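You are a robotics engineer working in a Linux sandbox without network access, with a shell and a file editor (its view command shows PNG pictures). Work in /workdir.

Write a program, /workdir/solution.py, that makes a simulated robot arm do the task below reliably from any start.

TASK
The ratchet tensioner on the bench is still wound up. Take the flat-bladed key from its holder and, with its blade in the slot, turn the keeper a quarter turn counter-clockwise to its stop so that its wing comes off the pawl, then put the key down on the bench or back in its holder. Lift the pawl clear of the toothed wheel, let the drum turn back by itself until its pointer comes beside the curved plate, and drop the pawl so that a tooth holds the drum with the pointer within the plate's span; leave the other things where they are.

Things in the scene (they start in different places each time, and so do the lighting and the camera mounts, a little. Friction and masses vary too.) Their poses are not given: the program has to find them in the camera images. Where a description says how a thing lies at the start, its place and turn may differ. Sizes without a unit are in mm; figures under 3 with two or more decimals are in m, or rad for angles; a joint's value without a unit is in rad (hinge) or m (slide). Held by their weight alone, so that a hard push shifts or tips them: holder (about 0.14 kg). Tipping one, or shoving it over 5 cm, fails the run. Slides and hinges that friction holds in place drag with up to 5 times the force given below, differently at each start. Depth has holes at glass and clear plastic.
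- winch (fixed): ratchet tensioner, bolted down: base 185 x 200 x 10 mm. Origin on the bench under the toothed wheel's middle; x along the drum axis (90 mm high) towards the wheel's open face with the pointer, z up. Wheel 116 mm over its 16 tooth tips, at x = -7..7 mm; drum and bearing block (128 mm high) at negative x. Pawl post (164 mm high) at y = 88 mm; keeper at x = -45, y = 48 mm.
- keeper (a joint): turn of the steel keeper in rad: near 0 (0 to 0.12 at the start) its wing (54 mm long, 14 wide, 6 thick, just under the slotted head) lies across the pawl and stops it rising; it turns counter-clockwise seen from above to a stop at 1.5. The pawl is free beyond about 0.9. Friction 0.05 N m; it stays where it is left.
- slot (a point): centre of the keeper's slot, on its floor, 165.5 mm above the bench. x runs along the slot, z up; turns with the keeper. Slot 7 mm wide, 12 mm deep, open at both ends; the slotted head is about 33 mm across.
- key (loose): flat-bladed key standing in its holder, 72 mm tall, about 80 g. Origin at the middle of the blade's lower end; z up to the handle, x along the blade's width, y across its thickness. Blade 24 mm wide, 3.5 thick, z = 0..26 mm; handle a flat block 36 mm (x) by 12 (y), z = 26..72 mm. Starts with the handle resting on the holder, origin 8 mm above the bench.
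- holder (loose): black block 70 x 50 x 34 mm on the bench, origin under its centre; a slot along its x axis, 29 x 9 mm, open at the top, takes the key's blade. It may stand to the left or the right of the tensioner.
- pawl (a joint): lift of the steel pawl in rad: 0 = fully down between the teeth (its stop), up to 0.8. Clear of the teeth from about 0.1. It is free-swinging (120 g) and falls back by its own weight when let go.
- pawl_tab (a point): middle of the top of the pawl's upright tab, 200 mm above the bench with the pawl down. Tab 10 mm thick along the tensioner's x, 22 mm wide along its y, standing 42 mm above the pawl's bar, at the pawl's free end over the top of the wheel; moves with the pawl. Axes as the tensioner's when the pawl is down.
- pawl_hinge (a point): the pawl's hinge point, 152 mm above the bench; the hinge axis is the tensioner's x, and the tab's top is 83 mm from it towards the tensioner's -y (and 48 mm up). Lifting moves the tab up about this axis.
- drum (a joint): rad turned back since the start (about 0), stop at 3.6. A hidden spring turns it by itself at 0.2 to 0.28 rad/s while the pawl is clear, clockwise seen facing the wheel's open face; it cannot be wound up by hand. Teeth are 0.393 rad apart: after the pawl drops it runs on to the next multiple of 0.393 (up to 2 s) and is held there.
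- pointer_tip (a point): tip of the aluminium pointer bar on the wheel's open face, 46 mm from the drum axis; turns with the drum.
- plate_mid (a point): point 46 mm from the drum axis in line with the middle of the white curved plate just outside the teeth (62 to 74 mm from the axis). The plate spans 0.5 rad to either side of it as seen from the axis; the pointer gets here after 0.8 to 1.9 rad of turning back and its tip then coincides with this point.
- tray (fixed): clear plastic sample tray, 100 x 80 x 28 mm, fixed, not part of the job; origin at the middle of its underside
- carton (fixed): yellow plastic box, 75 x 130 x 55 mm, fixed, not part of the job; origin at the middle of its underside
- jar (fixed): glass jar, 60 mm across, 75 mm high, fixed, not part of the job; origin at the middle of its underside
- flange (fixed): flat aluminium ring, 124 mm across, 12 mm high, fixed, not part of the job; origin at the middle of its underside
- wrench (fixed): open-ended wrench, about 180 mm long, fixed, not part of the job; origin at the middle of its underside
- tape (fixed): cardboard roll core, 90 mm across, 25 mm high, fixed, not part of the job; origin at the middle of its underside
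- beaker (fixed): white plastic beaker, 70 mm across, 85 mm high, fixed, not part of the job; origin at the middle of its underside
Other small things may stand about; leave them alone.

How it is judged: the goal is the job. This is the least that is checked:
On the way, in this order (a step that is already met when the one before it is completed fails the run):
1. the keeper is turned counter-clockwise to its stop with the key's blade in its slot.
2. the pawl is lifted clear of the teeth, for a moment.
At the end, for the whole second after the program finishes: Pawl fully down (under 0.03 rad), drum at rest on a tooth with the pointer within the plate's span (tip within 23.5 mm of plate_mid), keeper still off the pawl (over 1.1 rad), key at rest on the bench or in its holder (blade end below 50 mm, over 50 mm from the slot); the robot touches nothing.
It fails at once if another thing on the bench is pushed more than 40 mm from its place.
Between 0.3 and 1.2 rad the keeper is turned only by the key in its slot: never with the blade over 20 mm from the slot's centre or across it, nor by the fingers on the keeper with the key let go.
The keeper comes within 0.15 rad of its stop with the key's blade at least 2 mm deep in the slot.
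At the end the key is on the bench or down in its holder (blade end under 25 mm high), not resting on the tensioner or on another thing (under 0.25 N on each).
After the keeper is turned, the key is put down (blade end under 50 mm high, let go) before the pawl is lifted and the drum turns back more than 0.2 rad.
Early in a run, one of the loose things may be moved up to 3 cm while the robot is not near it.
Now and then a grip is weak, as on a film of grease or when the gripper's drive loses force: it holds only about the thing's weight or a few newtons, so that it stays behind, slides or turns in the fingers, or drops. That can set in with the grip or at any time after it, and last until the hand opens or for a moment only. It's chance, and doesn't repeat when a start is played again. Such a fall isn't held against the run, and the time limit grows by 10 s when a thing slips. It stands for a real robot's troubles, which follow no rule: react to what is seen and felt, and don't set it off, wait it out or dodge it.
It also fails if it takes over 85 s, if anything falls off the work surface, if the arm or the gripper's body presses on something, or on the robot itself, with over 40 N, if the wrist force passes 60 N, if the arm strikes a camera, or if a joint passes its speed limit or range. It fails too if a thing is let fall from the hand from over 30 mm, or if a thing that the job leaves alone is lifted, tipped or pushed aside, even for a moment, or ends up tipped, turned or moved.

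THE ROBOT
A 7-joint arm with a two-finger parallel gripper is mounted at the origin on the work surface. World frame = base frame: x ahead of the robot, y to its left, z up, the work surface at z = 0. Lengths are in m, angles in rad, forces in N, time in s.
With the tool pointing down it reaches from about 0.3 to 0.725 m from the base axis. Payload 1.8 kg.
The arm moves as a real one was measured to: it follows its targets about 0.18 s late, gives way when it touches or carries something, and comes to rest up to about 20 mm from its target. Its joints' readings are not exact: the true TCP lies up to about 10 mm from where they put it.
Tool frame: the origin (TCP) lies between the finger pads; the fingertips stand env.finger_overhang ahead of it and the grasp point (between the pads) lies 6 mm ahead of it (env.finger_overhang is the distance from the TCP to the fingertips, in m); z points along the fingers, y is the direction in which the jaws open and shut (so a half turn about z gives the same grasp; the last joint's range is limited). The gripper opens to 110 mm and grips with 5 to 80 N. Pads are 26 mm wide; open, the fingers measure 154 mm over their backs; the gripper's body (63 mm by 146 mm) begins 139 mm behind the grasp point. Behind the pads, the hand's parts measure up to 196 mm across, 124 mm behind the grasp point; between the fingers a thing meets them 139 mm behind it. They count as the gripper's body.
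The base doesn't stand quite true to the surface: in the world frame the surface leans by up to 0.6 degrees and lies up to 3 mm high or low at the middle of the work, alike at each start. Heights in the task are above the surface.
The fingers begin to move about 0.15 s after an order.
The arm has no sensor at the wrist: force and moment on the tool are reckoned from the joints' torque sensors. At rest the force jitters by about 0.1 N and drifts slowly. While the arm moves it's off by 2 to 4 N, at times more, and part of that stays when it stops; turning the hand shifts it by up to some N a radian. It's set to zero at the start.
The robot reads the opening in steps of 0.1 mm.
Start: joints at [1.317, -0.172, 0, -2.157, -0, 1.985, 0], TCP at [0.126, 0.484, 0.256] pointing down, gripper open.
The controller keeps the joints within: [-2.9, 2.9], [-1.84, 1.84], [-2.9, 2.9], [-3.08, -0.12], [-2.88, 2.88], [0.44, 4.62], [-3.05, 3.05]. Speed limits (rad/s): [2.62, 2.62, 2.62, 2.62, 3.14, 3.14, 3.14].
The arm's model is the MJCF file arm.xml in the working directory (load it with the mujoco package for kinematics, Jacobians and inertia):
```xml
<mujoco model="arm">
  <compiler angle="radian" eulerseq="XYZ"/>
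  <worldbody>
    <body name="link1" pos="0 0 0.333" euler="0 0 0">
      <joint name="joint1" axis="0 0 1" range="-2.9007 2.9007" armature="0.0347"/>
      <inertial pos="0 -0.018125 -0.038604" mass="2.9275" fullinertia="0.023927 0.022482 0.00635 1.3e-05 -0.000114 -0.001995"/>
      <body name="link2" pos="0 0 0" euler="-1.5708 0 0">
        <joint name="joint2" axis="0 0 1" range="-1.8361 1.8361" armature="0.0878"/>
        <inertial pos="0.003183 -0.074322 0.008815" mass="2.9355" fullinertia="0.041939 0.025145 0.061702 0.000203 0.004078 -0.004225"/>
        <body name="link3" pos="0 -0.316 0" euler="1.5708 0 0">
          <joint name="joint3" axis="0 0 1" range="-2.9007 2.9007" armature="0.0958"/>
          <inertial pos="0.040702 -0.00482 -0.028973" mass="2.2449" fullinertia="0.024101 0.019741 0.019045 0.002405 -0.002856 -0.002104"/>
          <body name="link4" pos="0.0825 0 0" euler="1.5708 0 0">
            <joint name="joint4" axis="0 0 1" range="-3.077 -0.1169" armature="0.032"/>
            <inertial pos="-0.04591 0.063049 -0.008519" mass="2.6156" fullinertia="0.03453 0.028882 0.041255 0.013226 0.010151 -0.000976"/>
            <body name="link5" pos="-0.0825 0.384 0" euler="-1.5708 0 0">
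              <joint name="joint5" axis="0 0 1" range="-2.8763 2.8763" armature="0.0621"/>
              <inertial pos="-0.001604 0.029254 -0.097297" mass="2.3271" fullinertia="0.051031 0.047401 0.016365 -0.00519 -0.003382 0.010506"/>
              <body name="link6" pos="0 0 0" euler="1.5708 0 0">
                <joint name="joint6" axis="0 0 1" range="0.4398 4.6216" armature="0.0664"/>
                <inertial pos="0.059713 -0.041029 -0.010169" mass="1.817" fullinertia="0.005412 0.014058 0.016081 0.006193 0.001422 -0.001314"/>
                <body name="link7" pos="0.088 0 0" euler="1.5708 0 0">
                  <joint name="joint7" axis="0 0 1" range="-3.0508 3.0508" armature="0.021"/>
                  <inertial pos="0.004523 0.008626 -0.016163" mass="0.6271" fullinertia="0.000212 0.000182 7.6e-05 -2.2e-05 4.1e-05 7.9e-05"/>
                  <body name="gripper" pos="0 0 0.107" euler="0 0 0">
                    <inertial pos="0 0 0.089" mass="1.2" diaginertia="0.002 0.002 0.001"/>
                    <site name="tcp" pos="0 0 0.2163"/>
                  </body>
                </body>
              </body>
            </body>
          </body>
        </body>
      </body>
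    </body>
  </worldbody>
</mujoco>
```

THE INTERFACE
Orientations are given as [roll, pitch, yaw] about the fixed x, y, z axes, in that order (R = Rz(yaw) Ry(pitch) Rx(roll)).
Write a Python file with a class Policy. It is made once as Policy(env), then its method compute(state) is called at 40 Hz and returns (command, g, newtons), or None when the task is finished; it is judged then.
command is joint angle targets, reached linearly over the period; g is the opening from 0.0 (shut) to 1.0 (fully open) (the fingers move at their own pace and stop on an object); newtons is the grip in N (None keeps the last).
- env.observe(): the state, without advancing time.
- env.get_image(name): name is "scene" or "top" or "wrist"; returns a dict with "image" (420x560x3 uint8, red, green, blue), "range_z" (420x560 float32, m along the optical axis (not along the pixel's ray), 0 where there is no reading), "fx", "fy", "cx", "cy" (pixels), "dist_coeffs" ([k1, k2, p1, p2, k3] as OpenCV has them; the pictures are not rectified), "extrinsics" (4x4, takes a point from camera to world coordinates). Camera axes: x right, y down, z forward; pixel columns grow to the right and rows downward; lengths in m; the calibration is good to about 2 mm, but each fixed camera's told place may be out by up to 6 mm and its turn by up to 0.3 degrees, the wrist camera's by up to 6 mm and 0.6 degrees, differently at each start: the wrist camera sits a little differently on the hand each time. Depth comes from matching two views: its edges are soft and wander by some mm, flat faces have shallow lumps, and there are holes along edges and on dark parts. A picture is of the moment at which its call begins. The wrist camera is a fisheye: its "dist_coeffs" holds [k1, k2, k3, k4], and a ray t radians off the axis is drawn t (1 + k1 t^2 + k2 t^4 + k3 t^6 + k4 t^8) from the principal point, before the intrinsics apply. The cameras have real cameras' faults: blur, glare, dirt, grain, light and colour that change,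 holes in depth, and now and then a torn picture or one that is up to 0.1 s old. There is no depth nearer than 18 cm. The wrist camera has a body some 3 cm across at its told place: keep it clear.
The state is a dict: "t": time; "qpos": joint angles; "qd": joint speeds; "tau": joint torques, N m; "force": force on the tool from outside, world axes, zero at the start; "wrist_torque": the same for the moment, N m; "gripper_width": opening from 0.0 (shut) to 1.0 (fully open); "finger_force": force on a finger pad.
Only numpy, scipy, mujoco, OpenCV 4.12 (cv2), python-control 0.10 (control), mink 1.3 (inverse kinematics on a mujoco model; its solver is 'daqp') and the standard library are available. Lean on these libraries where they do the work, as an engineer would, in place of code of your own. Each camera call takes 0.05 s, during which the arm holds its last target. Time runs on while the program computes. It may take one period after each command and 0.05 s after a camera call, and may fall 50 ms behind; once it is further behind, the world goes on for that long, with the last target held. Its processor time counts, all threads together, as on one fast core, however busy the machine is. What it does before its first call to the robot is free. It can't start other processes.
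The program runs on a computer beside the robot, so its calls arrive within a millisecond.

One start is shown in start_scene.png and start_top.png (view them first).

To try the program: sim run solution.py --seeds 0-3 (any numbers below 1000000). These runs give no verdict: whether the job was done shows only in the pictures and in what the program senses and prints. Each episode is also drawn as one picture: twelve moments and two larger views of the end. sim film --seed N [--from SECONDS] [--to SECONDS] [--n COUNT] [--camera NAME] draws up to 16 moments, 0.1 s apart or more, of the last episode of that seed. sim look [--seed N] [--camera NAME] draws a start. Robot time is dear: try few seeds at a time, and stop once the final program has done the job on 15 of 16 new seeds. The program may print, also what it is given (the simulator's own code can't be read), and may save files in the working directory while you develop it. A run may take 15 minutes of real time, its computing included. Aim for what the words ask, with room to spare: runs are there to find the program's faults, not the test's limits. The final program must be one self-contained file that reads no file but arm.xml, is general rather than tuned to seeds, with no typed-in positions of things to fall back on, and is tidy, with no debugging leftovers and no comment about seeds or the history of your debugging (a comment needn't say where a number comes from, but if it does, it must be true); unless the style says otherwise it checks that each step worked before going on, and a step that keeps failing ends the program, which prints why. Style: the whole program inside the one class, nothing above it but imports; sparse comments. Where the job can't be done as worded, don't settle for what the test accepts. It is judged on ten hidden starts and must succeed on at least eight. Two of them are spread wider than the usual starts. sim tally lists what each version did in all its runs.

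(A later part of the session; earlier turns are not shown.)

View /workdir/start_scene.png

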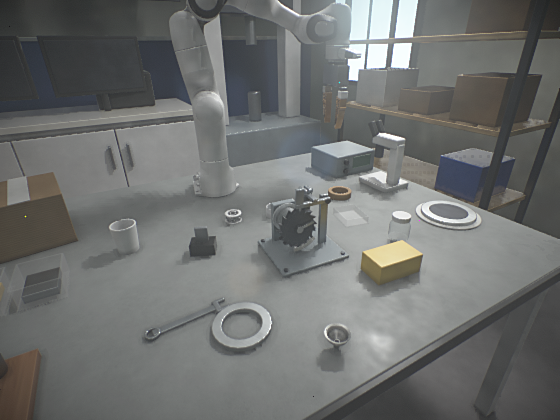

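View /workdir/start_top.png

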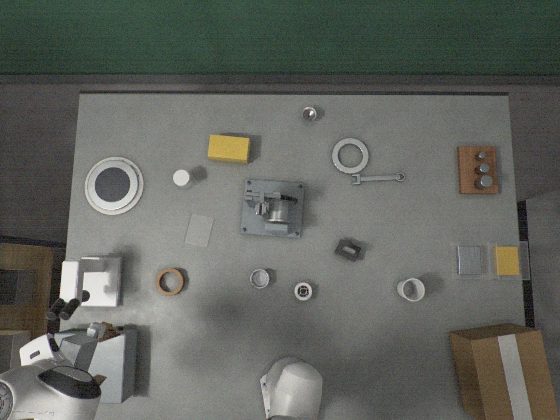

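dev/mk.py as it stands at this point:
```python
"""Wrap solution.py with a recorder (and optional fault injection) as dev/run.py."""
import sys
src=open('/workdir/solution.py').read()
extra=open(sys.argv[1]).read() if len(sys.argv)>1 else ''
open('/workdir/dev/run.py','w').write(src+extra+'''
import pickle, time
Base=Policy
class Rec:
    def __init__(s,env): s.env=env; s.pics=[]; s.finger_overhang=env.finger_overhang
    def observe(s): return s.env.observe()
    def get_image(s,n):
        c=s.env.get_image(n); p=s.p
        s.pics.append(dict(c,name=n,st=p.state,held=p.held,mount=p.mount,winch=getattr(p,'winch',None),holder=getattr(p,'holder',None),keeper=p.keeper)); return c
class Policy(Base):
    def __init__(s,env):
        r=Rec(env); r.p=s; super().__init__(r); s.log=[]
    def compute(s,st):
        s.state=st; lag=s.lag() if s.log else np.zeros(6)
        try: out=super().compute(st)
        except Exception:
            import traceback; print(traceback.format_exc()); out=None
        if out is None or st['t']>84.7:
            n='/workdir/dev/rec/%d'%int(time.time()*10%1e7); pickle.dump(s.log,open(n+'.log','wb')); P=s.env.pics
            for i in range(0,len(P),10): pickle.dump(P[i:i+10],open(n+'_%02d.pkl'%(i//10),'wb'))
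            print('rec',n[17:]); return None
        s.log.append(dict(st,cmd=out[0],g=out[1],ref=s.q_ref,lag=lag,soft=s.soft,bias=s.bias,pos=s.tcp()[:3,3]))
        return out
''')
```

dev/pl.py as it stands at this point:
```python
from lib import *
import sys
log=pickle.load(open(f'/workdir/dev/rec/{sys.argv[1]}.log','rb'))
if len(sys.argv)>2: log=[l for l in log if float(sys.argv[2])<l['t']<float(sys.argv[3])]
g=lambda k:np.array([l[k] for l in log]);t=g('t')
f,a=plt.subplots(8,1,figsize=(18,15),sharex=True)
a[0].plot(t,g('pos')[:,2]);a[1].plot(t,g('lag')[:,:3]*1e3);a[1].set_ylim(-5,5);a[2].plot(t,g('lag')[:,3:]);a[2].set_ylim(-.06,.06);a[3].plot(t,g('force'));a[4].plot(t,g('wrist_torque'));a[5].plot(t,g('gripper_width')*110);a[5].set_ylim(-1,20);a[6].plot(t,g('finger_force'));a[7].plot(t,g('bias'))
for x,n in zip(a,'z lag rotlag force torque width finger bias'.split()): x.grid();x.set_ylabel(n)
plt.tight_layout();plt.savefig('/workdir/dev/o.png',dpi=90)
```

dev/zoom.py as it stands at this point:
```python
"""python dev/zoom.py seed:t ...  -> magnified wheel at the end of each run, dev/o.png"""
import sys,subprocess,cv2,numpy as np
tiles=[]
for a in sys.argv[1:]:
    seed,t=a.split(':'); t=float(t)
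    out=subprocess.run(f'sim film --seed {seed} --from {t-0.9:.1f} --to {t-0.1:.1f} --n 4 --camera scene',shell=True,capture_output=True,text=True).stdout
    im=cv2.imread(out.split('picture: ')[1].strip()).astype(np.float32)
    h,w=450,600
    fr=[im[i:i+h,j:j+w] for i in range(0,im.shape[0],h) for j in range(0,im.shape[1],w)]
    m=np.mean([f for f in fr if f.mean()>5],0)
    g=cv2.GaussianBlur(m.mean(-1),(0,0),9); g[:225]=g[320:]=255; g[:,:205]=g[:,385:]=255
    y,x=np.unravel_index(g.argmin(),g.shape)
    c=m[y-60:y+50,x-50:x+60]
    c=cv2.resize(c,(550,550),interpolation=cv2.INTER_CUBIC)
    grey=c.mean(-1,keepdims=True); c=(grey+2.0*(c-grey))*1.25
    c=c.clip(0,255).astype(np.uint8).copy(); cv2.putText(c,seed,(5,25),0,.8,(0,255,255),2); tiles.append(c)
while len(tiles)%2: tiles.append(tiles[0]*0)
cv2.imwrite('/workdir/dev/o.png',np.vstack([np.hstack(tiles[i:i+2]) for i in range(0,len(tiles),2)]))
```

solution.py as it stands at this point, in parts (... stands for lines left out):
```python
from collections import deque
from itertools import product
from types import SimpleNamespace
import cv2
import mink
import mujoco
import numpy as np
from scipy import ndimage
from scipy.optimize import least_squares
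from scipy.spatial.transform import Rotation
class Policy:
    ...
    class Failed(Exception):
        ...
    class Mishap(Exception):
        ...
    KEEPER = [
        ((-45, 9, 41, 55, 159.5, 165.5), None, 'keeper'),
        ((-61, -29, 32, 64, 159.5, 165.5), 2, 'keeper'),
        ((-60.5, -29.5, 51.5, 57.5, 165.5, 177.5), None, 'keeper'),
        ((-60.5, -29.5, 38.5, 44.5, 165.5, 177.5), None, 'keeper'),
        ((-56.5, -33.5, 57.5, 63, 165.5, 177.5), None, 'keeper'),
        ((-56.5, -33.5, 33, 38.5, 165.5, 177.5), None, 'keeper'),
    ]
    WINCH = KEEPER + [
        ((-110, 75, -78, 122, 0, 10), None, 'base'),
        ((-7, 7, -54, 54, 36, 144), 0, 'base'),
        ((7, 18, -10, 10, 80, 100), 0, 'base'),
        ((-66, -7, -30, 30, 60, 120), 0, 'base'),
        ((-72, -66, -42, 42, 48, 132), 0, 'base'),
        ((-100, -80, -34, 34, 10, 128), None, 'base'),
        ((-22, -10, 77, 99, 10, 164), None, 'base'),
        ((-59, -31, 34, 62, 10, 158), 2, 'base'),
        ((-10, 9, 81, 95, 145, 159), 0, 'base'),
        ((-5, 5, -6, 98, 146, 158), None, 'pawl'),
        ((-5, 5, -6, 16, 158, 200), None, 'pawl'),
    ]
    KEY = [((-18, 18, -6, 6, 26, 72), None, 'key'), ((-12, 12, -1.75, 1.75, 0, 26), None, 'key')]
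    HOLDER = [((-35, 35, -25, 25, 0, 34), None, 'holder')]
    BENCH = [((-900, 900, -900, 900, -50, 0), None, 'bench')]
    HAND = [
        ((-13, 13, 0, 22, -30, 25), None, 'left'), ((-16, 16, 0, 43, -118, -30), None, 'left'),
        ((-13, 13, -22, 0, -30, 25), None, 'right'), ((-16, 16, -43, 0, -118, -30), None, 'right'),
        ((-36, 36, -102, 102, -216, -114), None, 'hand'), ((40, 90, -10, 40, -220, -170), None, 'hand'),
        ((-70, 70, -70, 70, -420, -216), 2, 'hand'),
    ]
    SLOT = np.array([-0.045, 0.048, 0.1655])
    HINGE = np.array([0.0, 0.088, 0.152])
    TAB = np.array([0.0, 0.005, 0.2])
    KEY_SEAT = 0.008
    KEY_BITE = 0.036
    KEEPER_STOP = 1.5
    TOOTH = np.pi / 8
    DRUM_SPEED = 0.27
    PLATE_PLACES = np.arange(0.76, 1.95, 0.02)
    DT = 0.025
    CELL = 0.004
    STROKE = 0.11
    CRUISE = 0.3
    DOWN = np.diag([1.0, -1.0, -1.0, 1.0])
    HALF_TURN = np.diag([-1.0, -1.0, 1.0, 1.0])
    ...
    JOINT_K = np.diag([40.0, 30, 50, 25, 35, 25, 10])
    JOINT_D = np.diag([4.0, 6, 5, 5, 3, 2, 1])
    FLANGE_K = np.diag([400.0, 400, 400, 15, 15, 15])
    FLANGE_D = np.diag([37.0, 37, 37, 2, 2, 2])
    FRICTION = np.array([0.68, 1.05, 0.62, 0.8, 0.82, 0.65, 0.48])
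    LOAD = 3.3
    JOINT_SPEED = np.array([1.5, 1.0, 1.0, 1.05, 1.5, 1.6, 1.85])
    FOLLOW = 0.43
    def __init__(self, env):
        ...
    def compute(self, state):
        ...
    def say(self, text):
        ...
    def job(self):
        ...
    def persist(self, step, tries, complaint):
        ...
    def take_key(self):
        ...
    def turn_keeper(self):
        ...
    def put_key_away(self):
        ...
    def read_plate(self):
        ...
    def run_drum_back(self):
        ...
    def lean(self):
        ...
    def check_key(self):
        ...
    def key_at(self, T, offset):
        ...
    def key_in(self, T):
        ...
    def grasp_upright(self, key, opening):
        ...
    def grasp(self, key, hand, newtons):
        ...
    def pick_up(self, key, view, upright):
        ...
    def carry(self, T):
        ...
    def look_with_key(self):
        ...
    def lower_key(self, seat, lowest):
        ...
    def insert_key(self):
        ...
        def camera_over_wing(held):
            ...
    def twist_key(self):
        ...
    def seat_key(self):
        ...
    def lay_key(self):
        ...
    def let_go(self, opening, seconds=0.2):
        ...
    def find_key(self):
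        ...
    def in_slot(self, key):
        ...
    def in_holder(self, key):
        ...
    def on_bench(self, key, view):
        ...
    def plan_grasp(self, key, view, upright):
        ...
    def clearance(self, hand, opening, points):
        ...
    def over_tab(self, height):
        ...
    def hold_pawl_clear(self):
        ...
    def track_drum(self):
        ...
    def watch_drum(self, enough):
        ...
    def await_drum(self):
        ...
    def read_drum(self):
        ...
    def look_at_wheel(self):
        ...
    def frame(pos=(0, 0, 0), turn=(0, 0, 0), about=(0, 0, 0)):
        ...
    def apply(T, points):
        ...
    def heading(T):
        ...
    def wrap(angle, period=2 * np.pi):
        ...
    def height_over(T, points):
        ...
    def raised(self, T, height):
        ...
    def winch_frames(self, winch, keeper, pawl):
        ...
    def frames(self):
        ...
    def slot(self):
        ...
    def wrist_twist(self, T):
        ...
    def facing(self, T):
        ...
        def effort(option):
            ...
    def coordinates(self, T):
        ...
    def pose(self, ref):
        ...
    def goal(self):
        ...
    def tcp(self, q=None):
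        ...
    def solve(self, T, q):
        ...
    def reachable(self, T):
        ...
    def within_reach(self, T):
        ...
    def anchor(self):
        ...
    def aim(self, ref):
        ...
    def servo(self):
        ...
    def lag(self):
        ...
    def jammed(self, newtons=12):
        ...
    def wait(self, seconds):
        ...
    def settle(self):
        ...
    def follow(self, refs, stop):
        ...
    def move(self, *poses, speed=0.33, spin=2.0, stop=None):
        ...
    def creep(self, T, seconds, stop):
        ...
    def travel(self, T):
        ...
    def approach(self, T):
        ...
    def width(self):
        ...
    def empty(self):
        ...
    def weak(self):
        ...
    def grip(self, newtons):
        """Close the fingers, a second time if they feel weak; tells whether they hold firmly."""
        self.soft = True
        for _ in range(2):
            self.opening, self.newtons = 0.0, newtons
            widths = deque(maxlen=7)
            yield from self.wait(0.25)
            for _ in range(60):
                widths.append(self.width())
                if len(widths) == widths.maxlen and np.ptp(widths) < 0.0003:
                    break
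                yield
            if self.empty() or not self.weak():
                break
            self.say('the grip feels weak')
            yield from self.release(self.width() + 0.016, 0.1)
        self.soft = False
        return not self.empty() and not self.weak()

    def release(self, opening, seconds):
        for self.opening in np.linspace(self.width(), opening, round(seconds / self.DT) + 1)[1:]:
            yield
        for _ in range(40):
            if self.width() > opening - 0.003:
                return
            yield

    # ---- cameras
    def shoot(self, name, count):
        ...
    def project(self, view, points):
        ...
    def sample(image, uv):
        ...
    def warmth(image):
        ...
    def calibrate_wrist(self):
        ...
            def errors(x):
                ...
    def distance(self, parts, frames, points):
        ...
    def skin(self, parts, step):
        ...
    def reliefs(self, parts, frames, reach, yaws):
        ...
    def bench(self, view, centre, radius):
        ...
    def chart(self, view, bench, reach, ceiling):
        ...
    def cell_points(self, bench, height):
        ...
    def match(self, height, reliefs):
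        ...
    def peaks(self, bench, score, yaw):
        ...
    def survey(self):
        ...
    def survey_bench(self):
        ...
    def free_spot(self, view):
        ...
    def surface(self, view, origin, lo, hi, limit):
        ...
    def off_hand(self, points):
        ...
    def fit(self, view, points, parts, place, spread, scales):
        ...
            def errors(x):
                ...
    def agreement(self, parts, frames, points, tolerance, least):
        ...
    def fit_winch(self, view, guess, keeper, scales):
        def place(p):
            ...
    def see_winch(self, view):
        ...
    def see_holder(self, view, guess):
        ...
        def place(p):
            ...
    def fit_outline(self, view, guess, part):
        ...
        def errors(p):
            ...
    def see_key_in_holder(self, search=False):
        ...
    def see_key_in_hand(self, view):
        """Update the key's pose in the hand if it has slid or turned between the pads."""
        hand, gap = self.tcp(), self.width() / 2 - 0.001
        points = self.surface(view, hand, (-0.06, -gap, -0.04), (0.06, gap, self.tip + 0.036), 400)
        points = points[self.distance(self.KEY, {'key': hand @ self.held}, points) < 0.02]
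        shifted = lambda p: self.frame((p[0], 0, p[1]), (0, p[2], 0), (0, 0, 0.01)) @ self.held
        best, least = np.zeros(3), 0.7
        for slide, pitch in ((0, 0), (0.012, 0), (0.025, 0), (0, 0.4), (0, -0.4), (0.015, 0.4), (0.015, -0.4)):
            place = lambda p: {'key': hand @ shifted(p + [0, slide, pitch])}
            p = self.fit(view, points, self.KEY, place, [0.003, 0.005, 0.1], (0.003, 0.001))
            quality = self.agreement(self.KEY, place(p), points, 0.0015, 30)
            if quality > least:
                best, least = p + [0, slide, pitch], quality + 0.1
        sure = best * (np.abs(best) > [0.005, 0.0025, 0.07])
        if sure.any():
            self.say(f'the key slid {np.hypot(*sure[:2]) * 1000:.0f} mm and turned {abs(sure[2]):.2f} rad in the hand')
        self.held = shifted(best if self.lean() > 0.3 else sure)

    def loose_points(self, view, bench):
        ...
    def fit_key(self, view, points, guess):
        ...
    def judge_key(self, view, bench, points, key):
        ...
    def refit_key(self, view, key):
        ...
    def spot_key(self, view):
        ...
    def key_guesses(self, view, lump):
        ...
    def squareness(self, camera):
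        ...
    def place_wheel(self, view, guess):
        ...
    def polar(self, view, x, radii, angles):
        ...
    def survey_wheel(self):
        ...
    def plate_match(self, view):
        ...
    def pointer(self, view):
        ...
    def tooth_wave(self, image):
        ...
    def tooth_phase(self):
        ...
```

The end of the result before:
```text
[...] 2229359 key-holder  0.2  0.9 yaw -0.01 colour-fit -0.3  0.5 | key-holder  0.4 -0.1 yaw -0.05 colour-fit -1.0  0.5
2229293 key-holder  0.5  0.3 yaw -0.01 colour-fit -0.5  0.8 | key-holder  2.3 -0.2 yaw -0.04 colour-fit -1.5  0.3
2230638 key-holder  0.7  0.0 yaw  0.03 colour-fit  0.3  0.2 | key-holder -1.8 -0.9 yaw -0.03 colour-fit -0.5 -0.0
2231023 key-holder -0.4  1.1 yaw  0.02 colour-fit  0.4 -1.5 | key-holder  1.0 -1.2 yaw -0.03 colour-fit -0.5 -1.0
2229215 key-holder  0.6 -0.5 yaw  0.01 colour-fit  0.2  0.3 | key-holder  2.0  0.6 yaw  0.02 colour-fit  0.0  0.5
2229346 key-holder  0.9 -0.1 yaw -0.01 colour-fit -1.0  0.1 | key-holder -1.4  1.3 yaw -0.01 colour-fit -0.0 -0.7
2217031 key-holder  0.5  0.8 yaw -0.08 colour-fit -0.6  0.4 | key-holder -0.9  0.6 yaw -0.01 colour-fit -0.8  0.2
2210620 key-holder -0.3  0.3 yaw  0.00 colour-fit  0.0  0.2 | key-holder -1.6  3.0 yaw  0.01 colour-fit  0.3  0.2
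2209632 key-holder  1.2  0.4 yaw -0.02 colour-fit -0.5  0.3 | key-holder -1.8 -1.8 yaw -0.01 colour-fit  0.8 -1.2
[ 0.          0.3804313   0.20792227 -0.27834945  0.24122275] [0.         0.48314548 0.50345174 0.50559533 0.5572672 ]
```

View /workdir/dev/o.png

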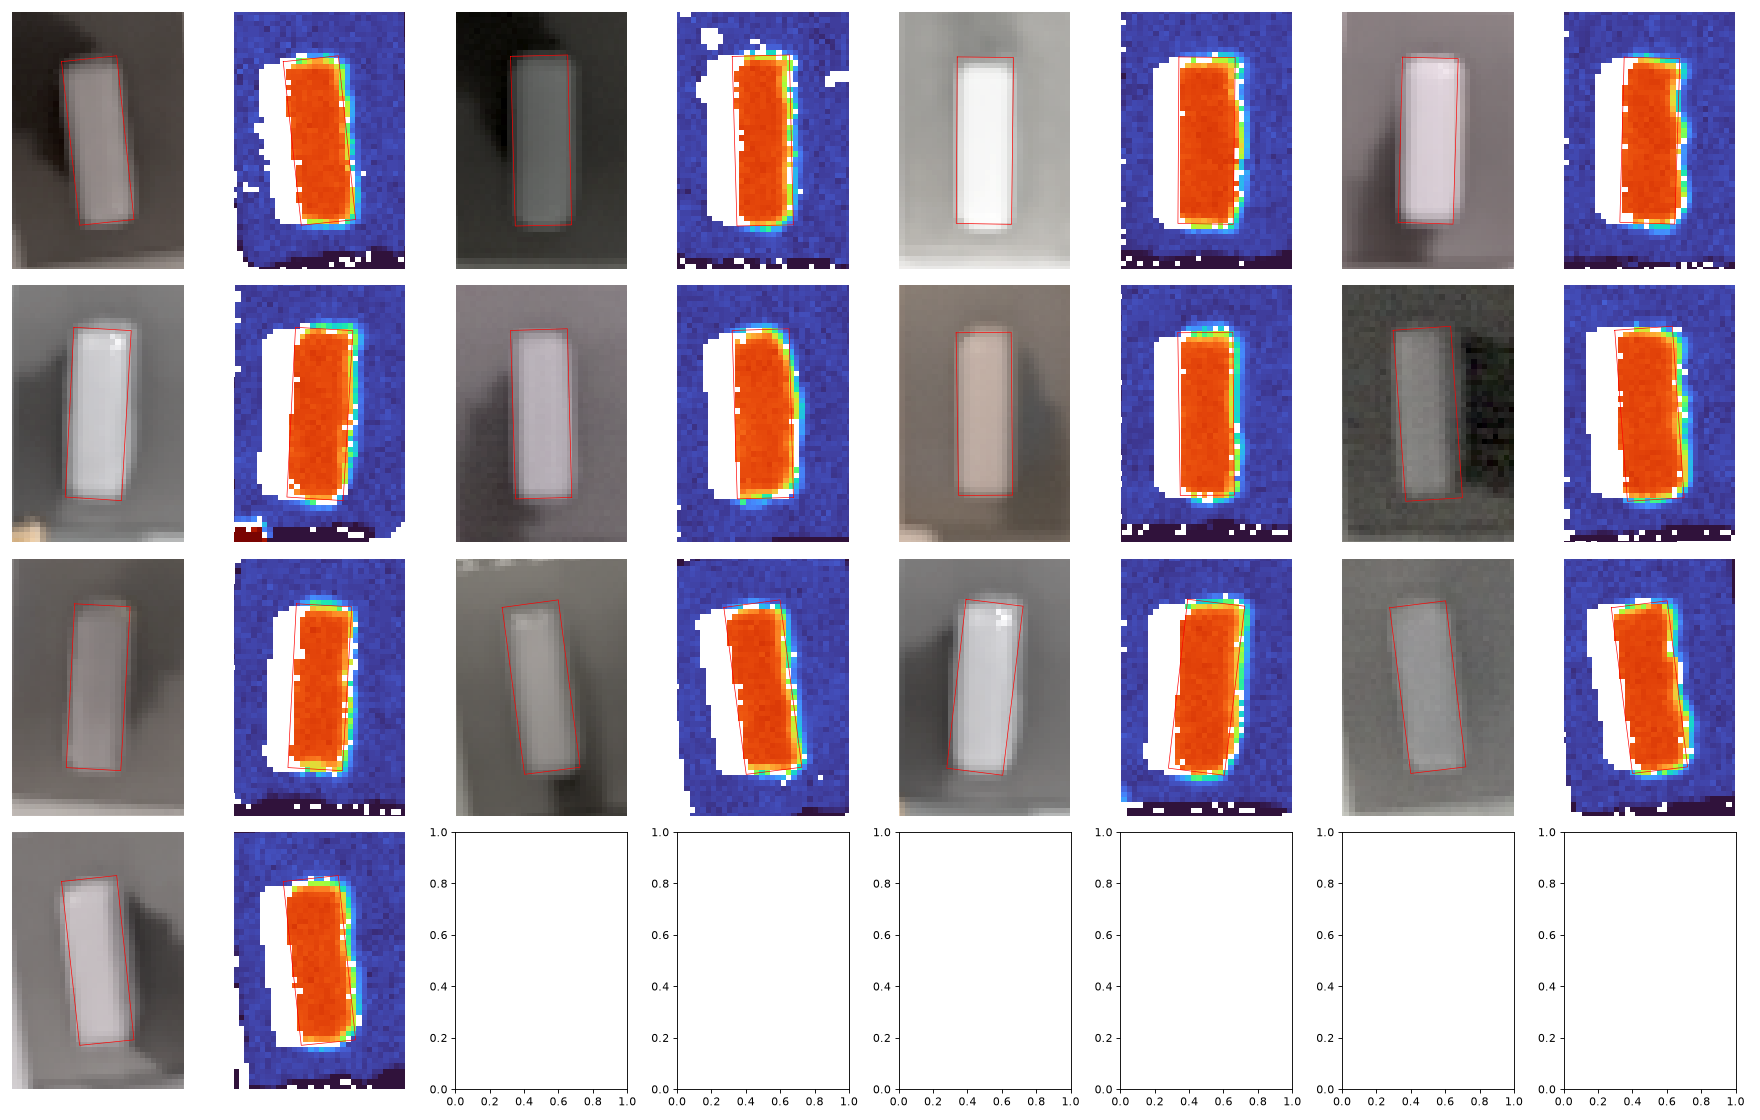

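```bash
cd /workdir && python - <<'E'
s=open('solution.py').read()
def r(a,b):
    global s
    assert s.count(a)==1,a
    s=s.replace(a,b)
r("[0.005, 0.0025, 0.07]","[0.0025, 0.0025, 0.07]")
r('''        """Close the fingers, a second time if they feel weak; tells whether they hold firmly."""
        self.soft = True
        for _ in range(2):
            self.opening, self.newtons = 0.0, newtons
            widths = deque(maxlen=7)
            yield from self.wait(0.25)
''','''        """Close the fingers gently, a second time if they feel weak; tells whether they hold firmly."""
        self.soft, self.newtons = True, newtons
        for _ in range(2):
            yield from self.sweep_fingers(0.0, 0.05 + self.width() / 0.06)
            yield from self.wait(0.1)
            widths = deque(maxlen=7)
''')
r('''    def release(self, opening, seconds):
        for self.opening in np.linspace(self.width(), opening, round(seconds / self.DT) + 1)[1:]:
            yield
''','''    def sweep_fingers(self, opening, seconds):
        for self.opening in np.linspace(self.width(), opening, round(seconds / self.DT) + 1)[1:]:
            yield

    def release(self, opening, seconds):
        yield from self.sweep_fingers(opening, seconds)
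''')
open('solution.py','w').write(s)
E
python dev/mk.py dev/pick.py; sim run dev/run.py --seeds 501,510 | grep -v drawn | tee dev/r.txt; sim tally | tail -2;  python dev/pl.py $(grep -oP 'rec \K\d+' dev/r.txt | tail -1) 6 11
```

View /workdir/dev/o.png

```text
seed 501: ran (12.02 s, 0.67 s of it while the program computed)
  peaks (forces smoothed over 0.04 s; joint_speed as a share of its limit): {'wrist_N': 2.88, 'joint_speed': 0.66}
  printed:
      6.3 s    key in holder [-0.6 -0.1  7.6]
      7.4 s    hand in holder [-0.3 -0.2 69.1]
     10.6 s    holder moved [-0.4  1.8  0. ]
    rec 2247518
seed 510: ran (12.06 s, 0.58 s of it while the program computed)
  peaks (forces smoothed over 0.04 s; joint_speed as a share of its limit): {'wrist_N': 2.59, 'joint_speed': 0.62}
  printed:
      5.6 s    key in holder [-0.7  0.3  8.1]
      7.4 s    hand in holder [-0.3 -0.  69.5]
     10.7 s    holder moved [-0.4  1.4  0.1]
    rec 2247509
2 run
version 26, dev/run.py: 2 runs, on seeds 501,510; peak wrist force 3 N, highest fall 0 mm, largest shift of a thing to be left alone 2 mm
The program as it stands hasn't run.
```

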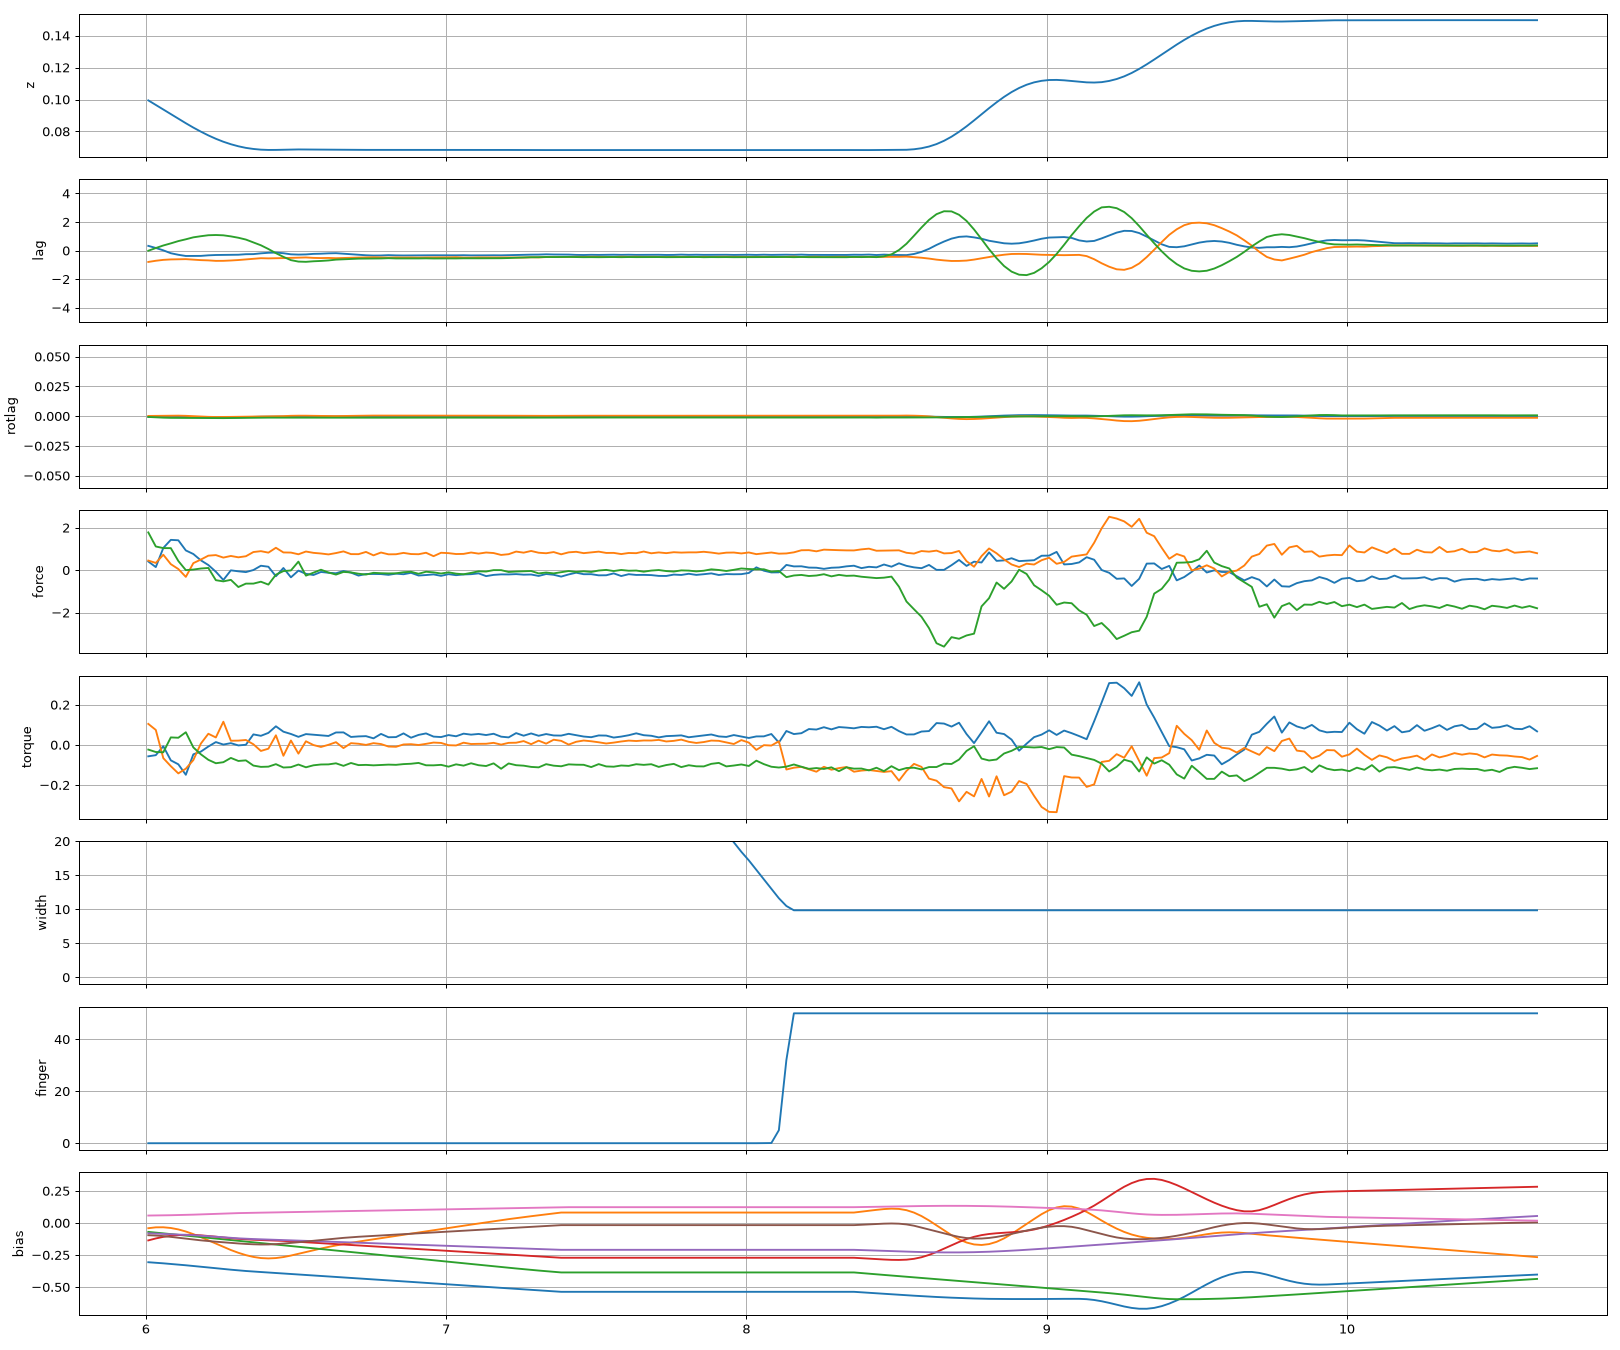

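```bash
cd /workdir && awk 'length>120{print FNR": "length}' solution.py; md5sum solution.py; sim run solution.py --seeds 600-603 | grep -v drawn | tee dev/b1.txt; python dev/zoom.py $(grep -oP 'seed \K\d+: ran \([\d.]+' dev/b1.txt | sed 's/ ran (//'); sim tally | tail -1
```

View /workdir/dev/o.png

```text
3a5418dc388a88350a2057d98725b6e0  solution.py
seed 600: ran (48.84 s, 1.59 s of it while the program computed)
  peaks (forces smoothed over 0.04 s; joint_speed as a share of its limit): {'wrist_N': 7.83, 'joint_speed': 0.65}
  printed:
      9.6 s  the grip feels weak
     23.8 s  keeper at 1.48 rad
     31.9 s  key back in its holder
     47.3 s  pointer at 1.53 rad in the scene camera
     47.3 s  pawl down, drum at 1.57 rad, plate at 1.40 rad
     47.3 s  done
seed 601: ran (44.99 s, 2.02 s of it while the program computed)
  peaks (forces smoothed over 0.04 s; joint_speed as a share of its limit): {'wrist_N': 6.06, 'joint_speed': 0.58}
  printed:
     21.1 s  keeper at 1.56 rad
     29.4 s  key back in its holder
     43.3 s  pointer at 1.23 rad in the scene camera
     43.3 s  pawl down, drum at 1.18 rad, plate at 1.28 rad
     43.3 s  done
seed 602: ran (42.02 s, 1.87 s of it while the program computed)
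  peaks (forces smoothed over 0.04 s; joint_speed as a share of its limit): {'wrist_N': 6.13, 'joint_speed': 0.59}
  printed:
     20.1 s  keeper at 1.46 rad
     28.2 s  key back in its holder
     40.3 s  pointer at 0.73 rad in the scene camera
     40.3 s  pawl down, drum at 0.79 rad, plate at 0.86 rad
     40.3 s  done
seed 603: ran (47.22 s, 1.94 s of it while the program computed)
  peaks (forces smoothed over 0.04 s; joint_speed as a share of its limit): {'wrist_N': 5.06, 'joint_speed': 0.62}
  printed:
     22.4 s  keeper at 1.55 rad
     30.6 s  key back in its holder
     45.6 s  pointer at 1.54 rad in the scene camera
     45.6 s  pawl down, drum at 1.57 rad, plate at 1.64 rad
     45.6 s  done
4 run
version 27, solution.py as it stands: 4 runs, on seeds 600-603; peak wrist force 8 N, highest fall 0 mm, largest shift of a thing to be left alone 0 mm
```

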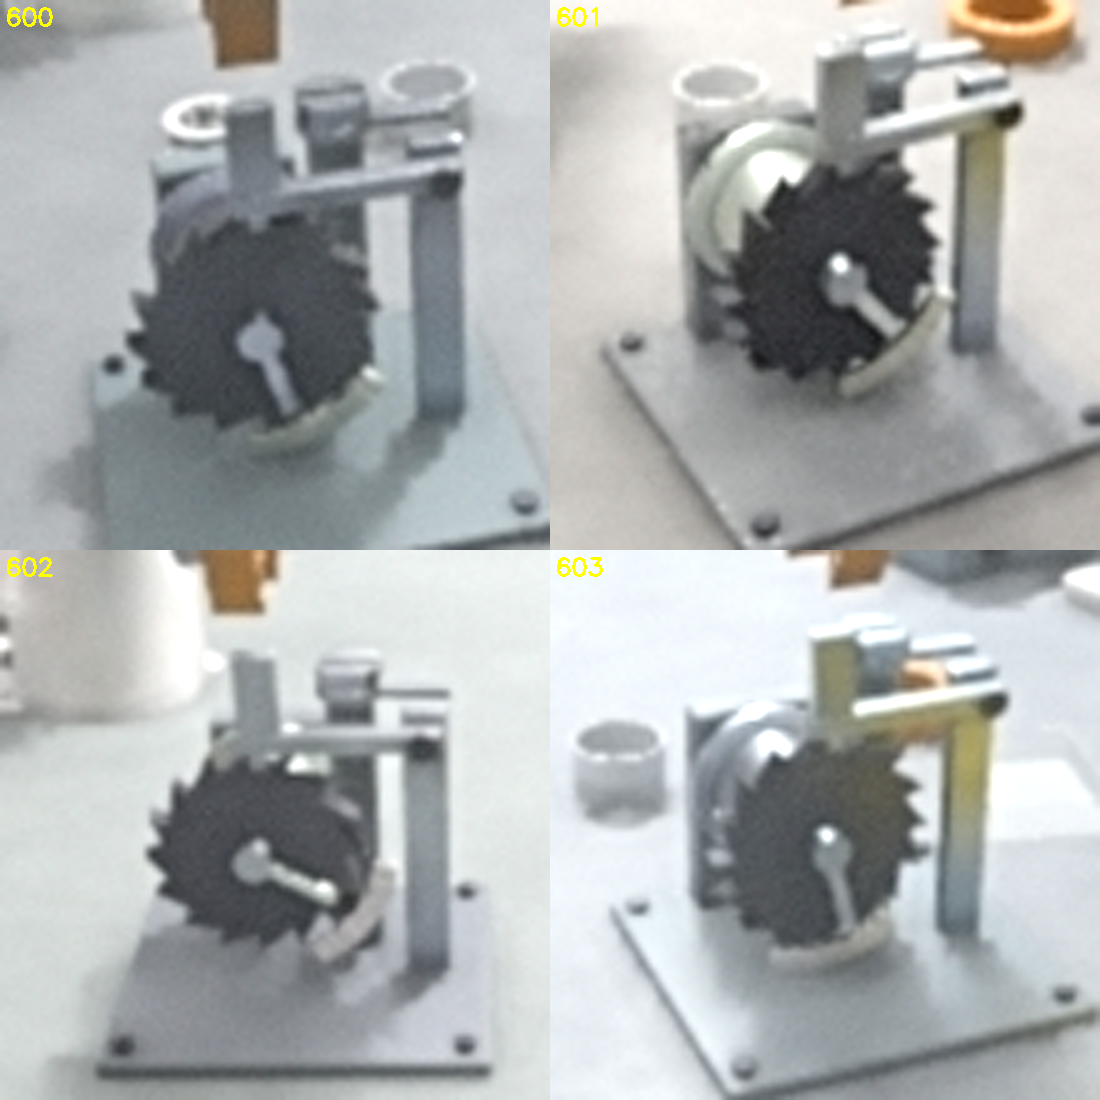

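```bash
cd /workdir && sim run solution.py --seeds 604-607 | grep -v drawn | tee dev/b2.txt; python dev/zoom.py $(grep -oP 'seed \K\d+: ran \([\d.]+' dev/b2.txt | sed 's/ ran (//'); sim tally | tail -1
```

View /workdir/dev/o.png

```text
seed 604: ran (47.81 s, 1.93 s of it while the program computed)
  peaks (forces smoothed over 0.04 s; joint_speed as a share of its limit): {'wrist_N': 7.78, 'joint_speed': 0.6}
  printed:
     23.6 s  keeper at 1.55 rad
     31.5 s  key back in its holder
     46.1 s  pointer at 1.48 rad in the scene camera
     46.1 s  pawl down, drum at 1.57 rad, plate at 1.76 rad
     46.1 s  done
seed 605: ran (49.65 s, 2.73 s of it while the program computed)
  peaks (forces smoothed over 0.04 s; joint_speed as a share of its limit): {'wrist_N': 6.06, 'joint_speed': 0.6}
  printed:
     14.8 s  the blade missed the slot
     17.6 s  the blade missed the slot
     26.2 s  keeper at 1.50 rad
     33.9 s  key back in its holder
     48.0 s  pointer at 1.10 rad in the scene camera
     48.0 s  pawl down, drum at 1.18 rad, plate at 1.10 rad
     48.0 s  done
seed 606: ran (43.8 s, 2.08 s of it while the program computed)
  peaks (forces smoothed over 0.04 s; joint_speed as a share of its limit): {'wrist_N': 3.97, 'joint_speed': 0.6}
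  printed:
     21.0 s  keeper at 1.56 rad
     29.3 s  key back in its holder
     42.1 s  pointer at 1.13 rad in the scene camera
     42.1 s  pawl down, drum at 1.18 rad, plate at 1.04 rad
     42.1 s  done
seed 607: ran (45.96 s, 1.36 s of it while the program computed)
  peaks (forces smoothed over 0.04 s; joint_speed as a share of its limit): {'wrist_N': 5.96, 'joint_speed': 0.51}
  printed:
     20.2 s  keeper at 1.52 rad
     29.5 s  key back in its holder
     44.2 s  pointer at 1.51 rad in the scene camera
     44.2 s  pawl down, drum at 1.57 rad, plate at 1.48 rad
     44.2 s  done
4 run
version 27, solution.py as it stands: 8 runs, on seeds 600-607; peak wrist force 8 N, highest fall 0 mm, largest shift of a thing to be left alone 0 mm
```

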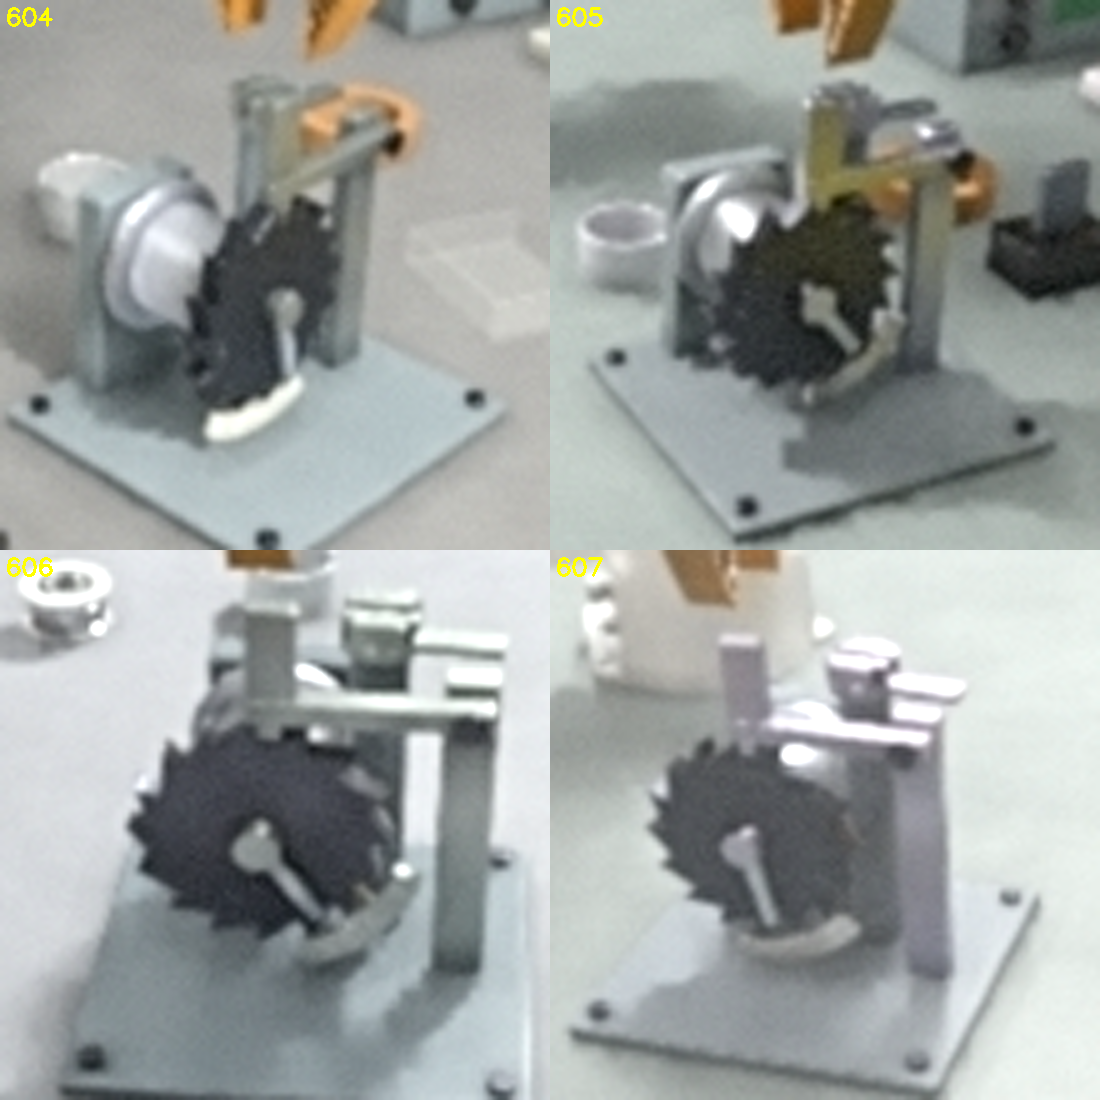

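```bash
cd /workdir && sim run solution.py --seeds 608-611 | grep -v drawn | tee dev/b3.txt; python dev/zoom.py $(grep -oP 'seed \K\d+: ran \([\d.]+' dev/b3.txt | sed 's/ ran (//'); sim tally | tail -1
```

View /workdir/dev/o.png

```text
seed 608: ran (42.27 s, 1.32 s of it while the program computed)
  peaks (forces smoothed over 0.04 s; joint_speed as a share of its limit): {'wrist_N': 6.32, 'joint_speed': 0.6}
  printed:
     20.8 s  keeper at 1.50 rad
     29.1 s  key back in its holder
     40.7 s  pointer at 0.81 rad in the scene camera
     40.7 s  pawl down, drum at 0.79 rad, plate at 0.96 rad
     40.7 s  done
seed 609: ran (46.43 s, 1.33 s of it while the program computed)
  peaks (forces smoothed over 0.04 s; joint_speed as a share of its limit): {'wrist_N': 7.58, 'joint_speed': 0.68}
  printed:
     23.3 s  keeper at 1.51 rad
     31.3 s  key back in its holder
     44.9 s  pointer at 1.19 rad in the scene camera
     44.9 s  pawl down, drum at 1.18 rad, plate at 1.20 rad
     44.9 s  done
seed 610: ran (45.84 s, 1.92 s of it while the program computed)
  peaks (forces smoothed over 0.04 s; joint_speed as a share of its limit): {'wrist_N': 4.62, 'joint_speed': 0.6}
  printed:
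     22.4 s  keeper at 1.55 rad
     30.3 s  key back in its holder
     44.2 s  pointer at 1.17 rad in the scene camera
     44.2 s  pawl down, drum at 1.18 rad, plate at 1.00 rad
     44.2 s  done
seed 611: ran (45.61 s, 1.48 s of it while the program computed)
  peaks (forces smoothed over 0.04 s; joint_speed as a share of its limit): {'wrist_N': 5.01, 'joint_speed': 0.6}
  printed:
      8.2 s  the grip feels weak
     22.1 s  keeper at 1.48 rad
     30.4 s  key back in its holder
     44.1 s  pointer at 1.18 rad in the scene camera
     44.1 s  pawl down, drum at 1.18 rad, plate at 1.12 rad
     44.1 s  done
4 run
version 27, solution.py as it stands: 12 runs, on seeds 600-611; peak wrist force 8 N, highest fall 0 mm, largest shift of a thing to be left alone 0 mm
```

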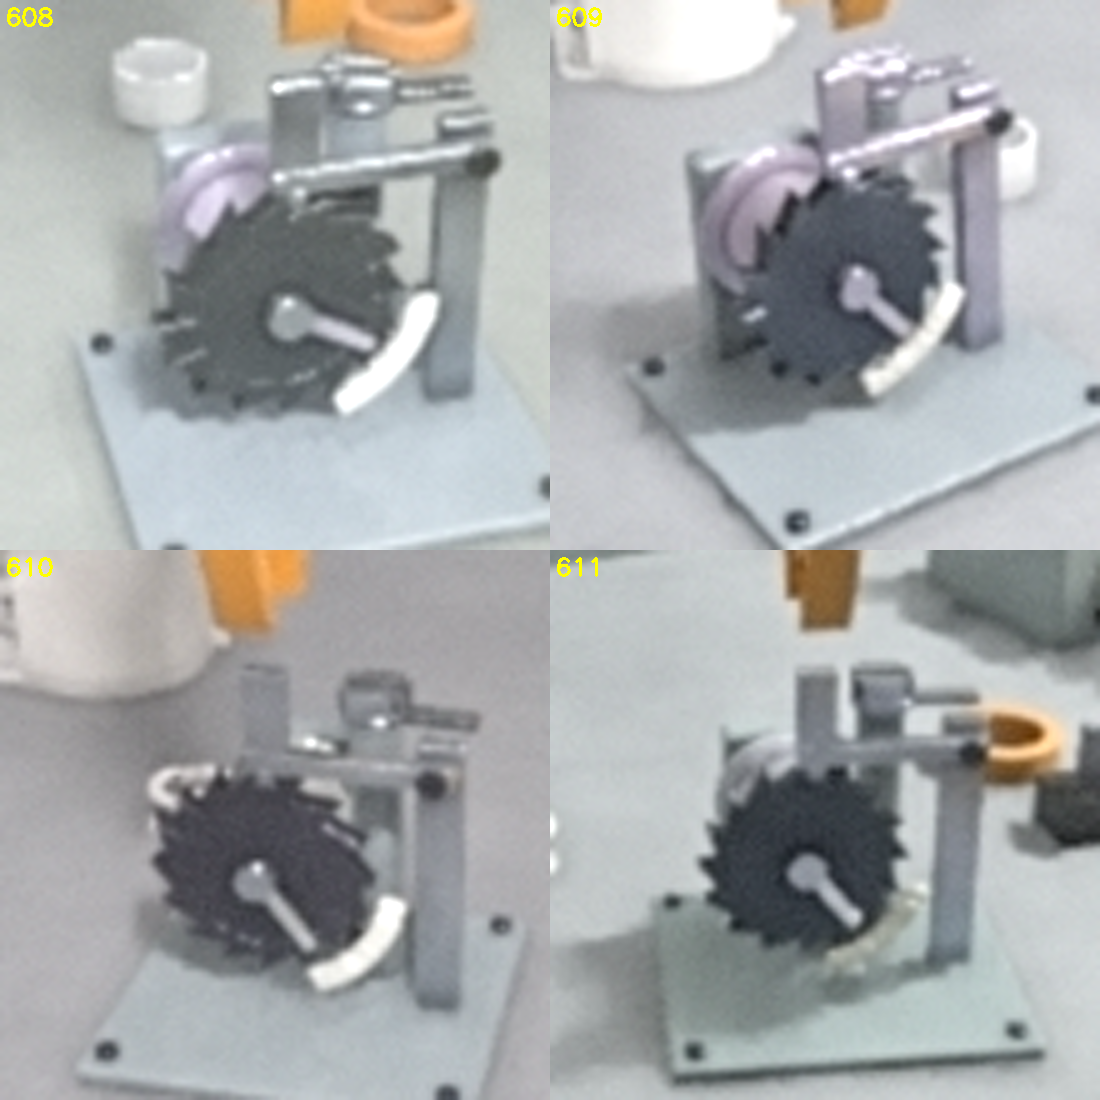

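```bash
cd /workdir && sim run solution.py --seeds 612-615 | tee dev/b4.txt; python dev/zoom.py $(grep -oP 'seed \K\d+: ran \([\d.]+' dev/b4.txt | sed 's/ ran (//'); sim tally | tail -1; md5sum solution.py; grep -n -i -E "seed|debug|open\(|pickle|TODO" solution.py; wc -l solution.py
```

View /workdir/dev/o.png

```text
seed 612: ran (45.85 s, 1.93 s of it while the program computed)
  peaks (forces smoothed over 0.04 s; joint_speed as a share of its limit): {'wrist_N': 8.99, 'joint_speed': 0.74}
  printed:
     24.7 s  keeper at 1.48 rad
     32.6 s  key back in its holder
     44.1 s  pointer at 0.74 rad in the scene camera
     44.1 s  pawl down, drum at 0.79 rad, plate at 0.90 rad
     44.1 s  done
seed 613: ran (48.4 s, 1.95 s of it while the program computed)
  peaks (forces smoothed over 0.04 s; joint_speed as a share of its limit): {'wrist_N': 8.1, 'joint_speed': 0.7}
  printed:
     24.5 s  keeper at 1.50 rad
     32.7 s  key back in its holder
     46.7 s  pointer at 1.19 rad in the scene camera
     46.7 s  pawl down, drum at 1.18 rad, plate at 1.16 rad
     46.7 s  done
seed 614: ran (45.43 s, 1.48 s of it while the program computed)
  peaks (forces smoothed over 0.04 s; joint_speed as a share of its limit): {'wrist_N': 8.13, 'joint_speed': 0.64}
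  printed:
     21.2 s  keeper at 1.55 rad
     29.4 s  key back in its holder
     43.7 s  pointer at 1.49 rad in the scene camera
     43.7 s  pawl down, drum at 1.57 rad, plate at 1.40 rad
     43.7 s  done
seed 615: ran (44.18 s, 1.4 s of it while the program computed)
  peaks (forces smoothed over 0.04 s; joint_speed as a share of its limit): {'wrist_N': 6.74, 'joint_speed': 0.5}
  printed:
     11.3 s  the key slid 3 mm and turned 0.00 rad in the hand
     20.4 s  keeper at 1.49 rad
     28.4 s  key back in its holder
     42.6 s  pointer at 1.16 rad in the scene camera
     42.6 s  pawl down, drum at 1.18 rad, plate at 1.16 rad
     42.6 s  done
seed 612 drawn, picture: /workdir/pics/film_132_612.png
seed 613 drawn, picture: /workdir/pics/film_132_613.png
seed 614 drawn, picture: /workdir/pics/film_132_614.png
seed 615 drawn, picture: /workdir/pics/film_132_615.png
4 run
version 27, solution.py as it stands: 16 runs, on seeds 600-615; peak wrist force 9 N, highest fall 0 mm, largest shift of a thing to be left alone 1 mm
3a5418dc388a88350a2057d98725b6e0  solution.py
1267 solution.py
```

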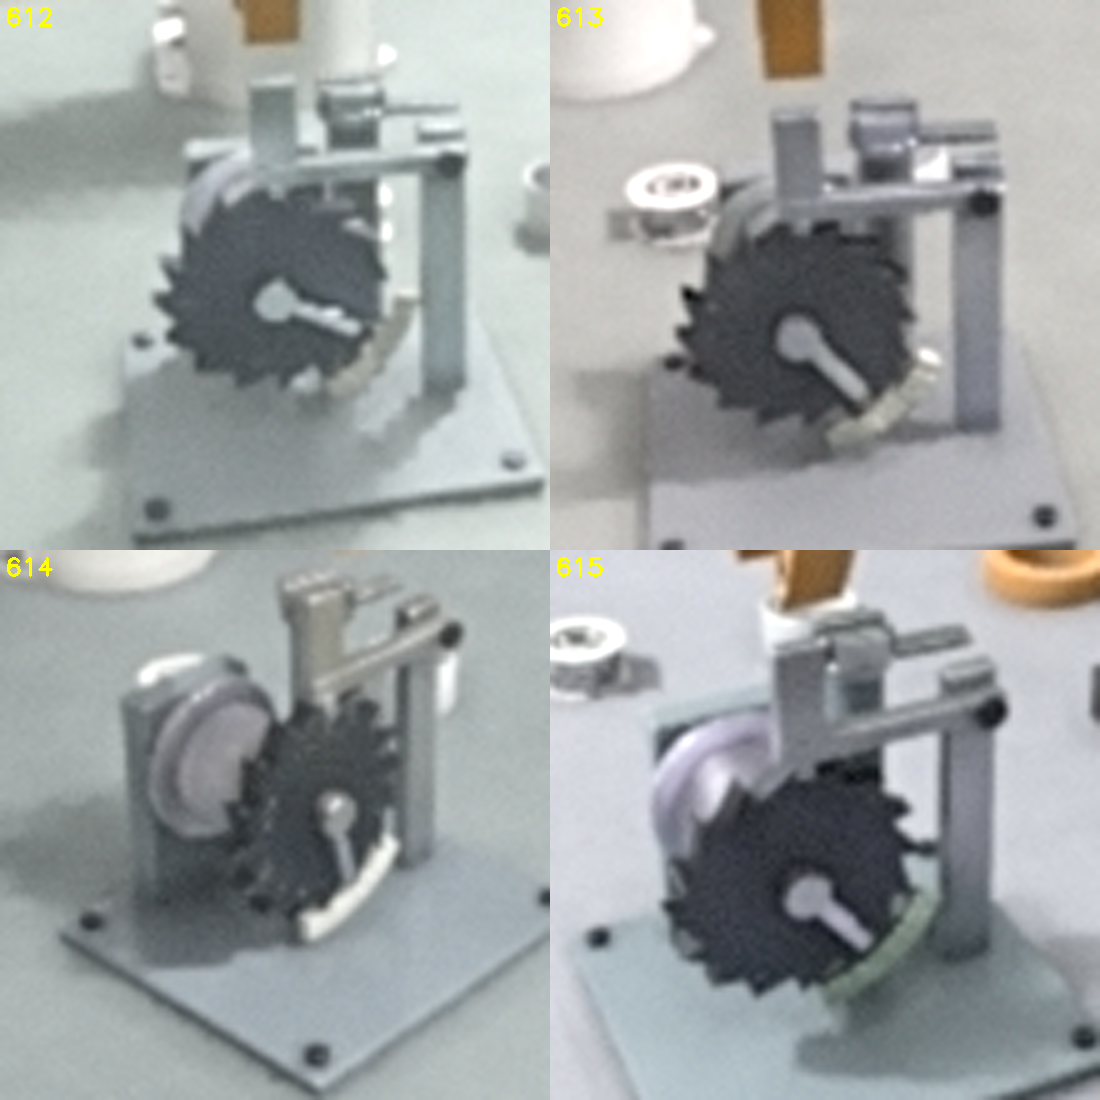

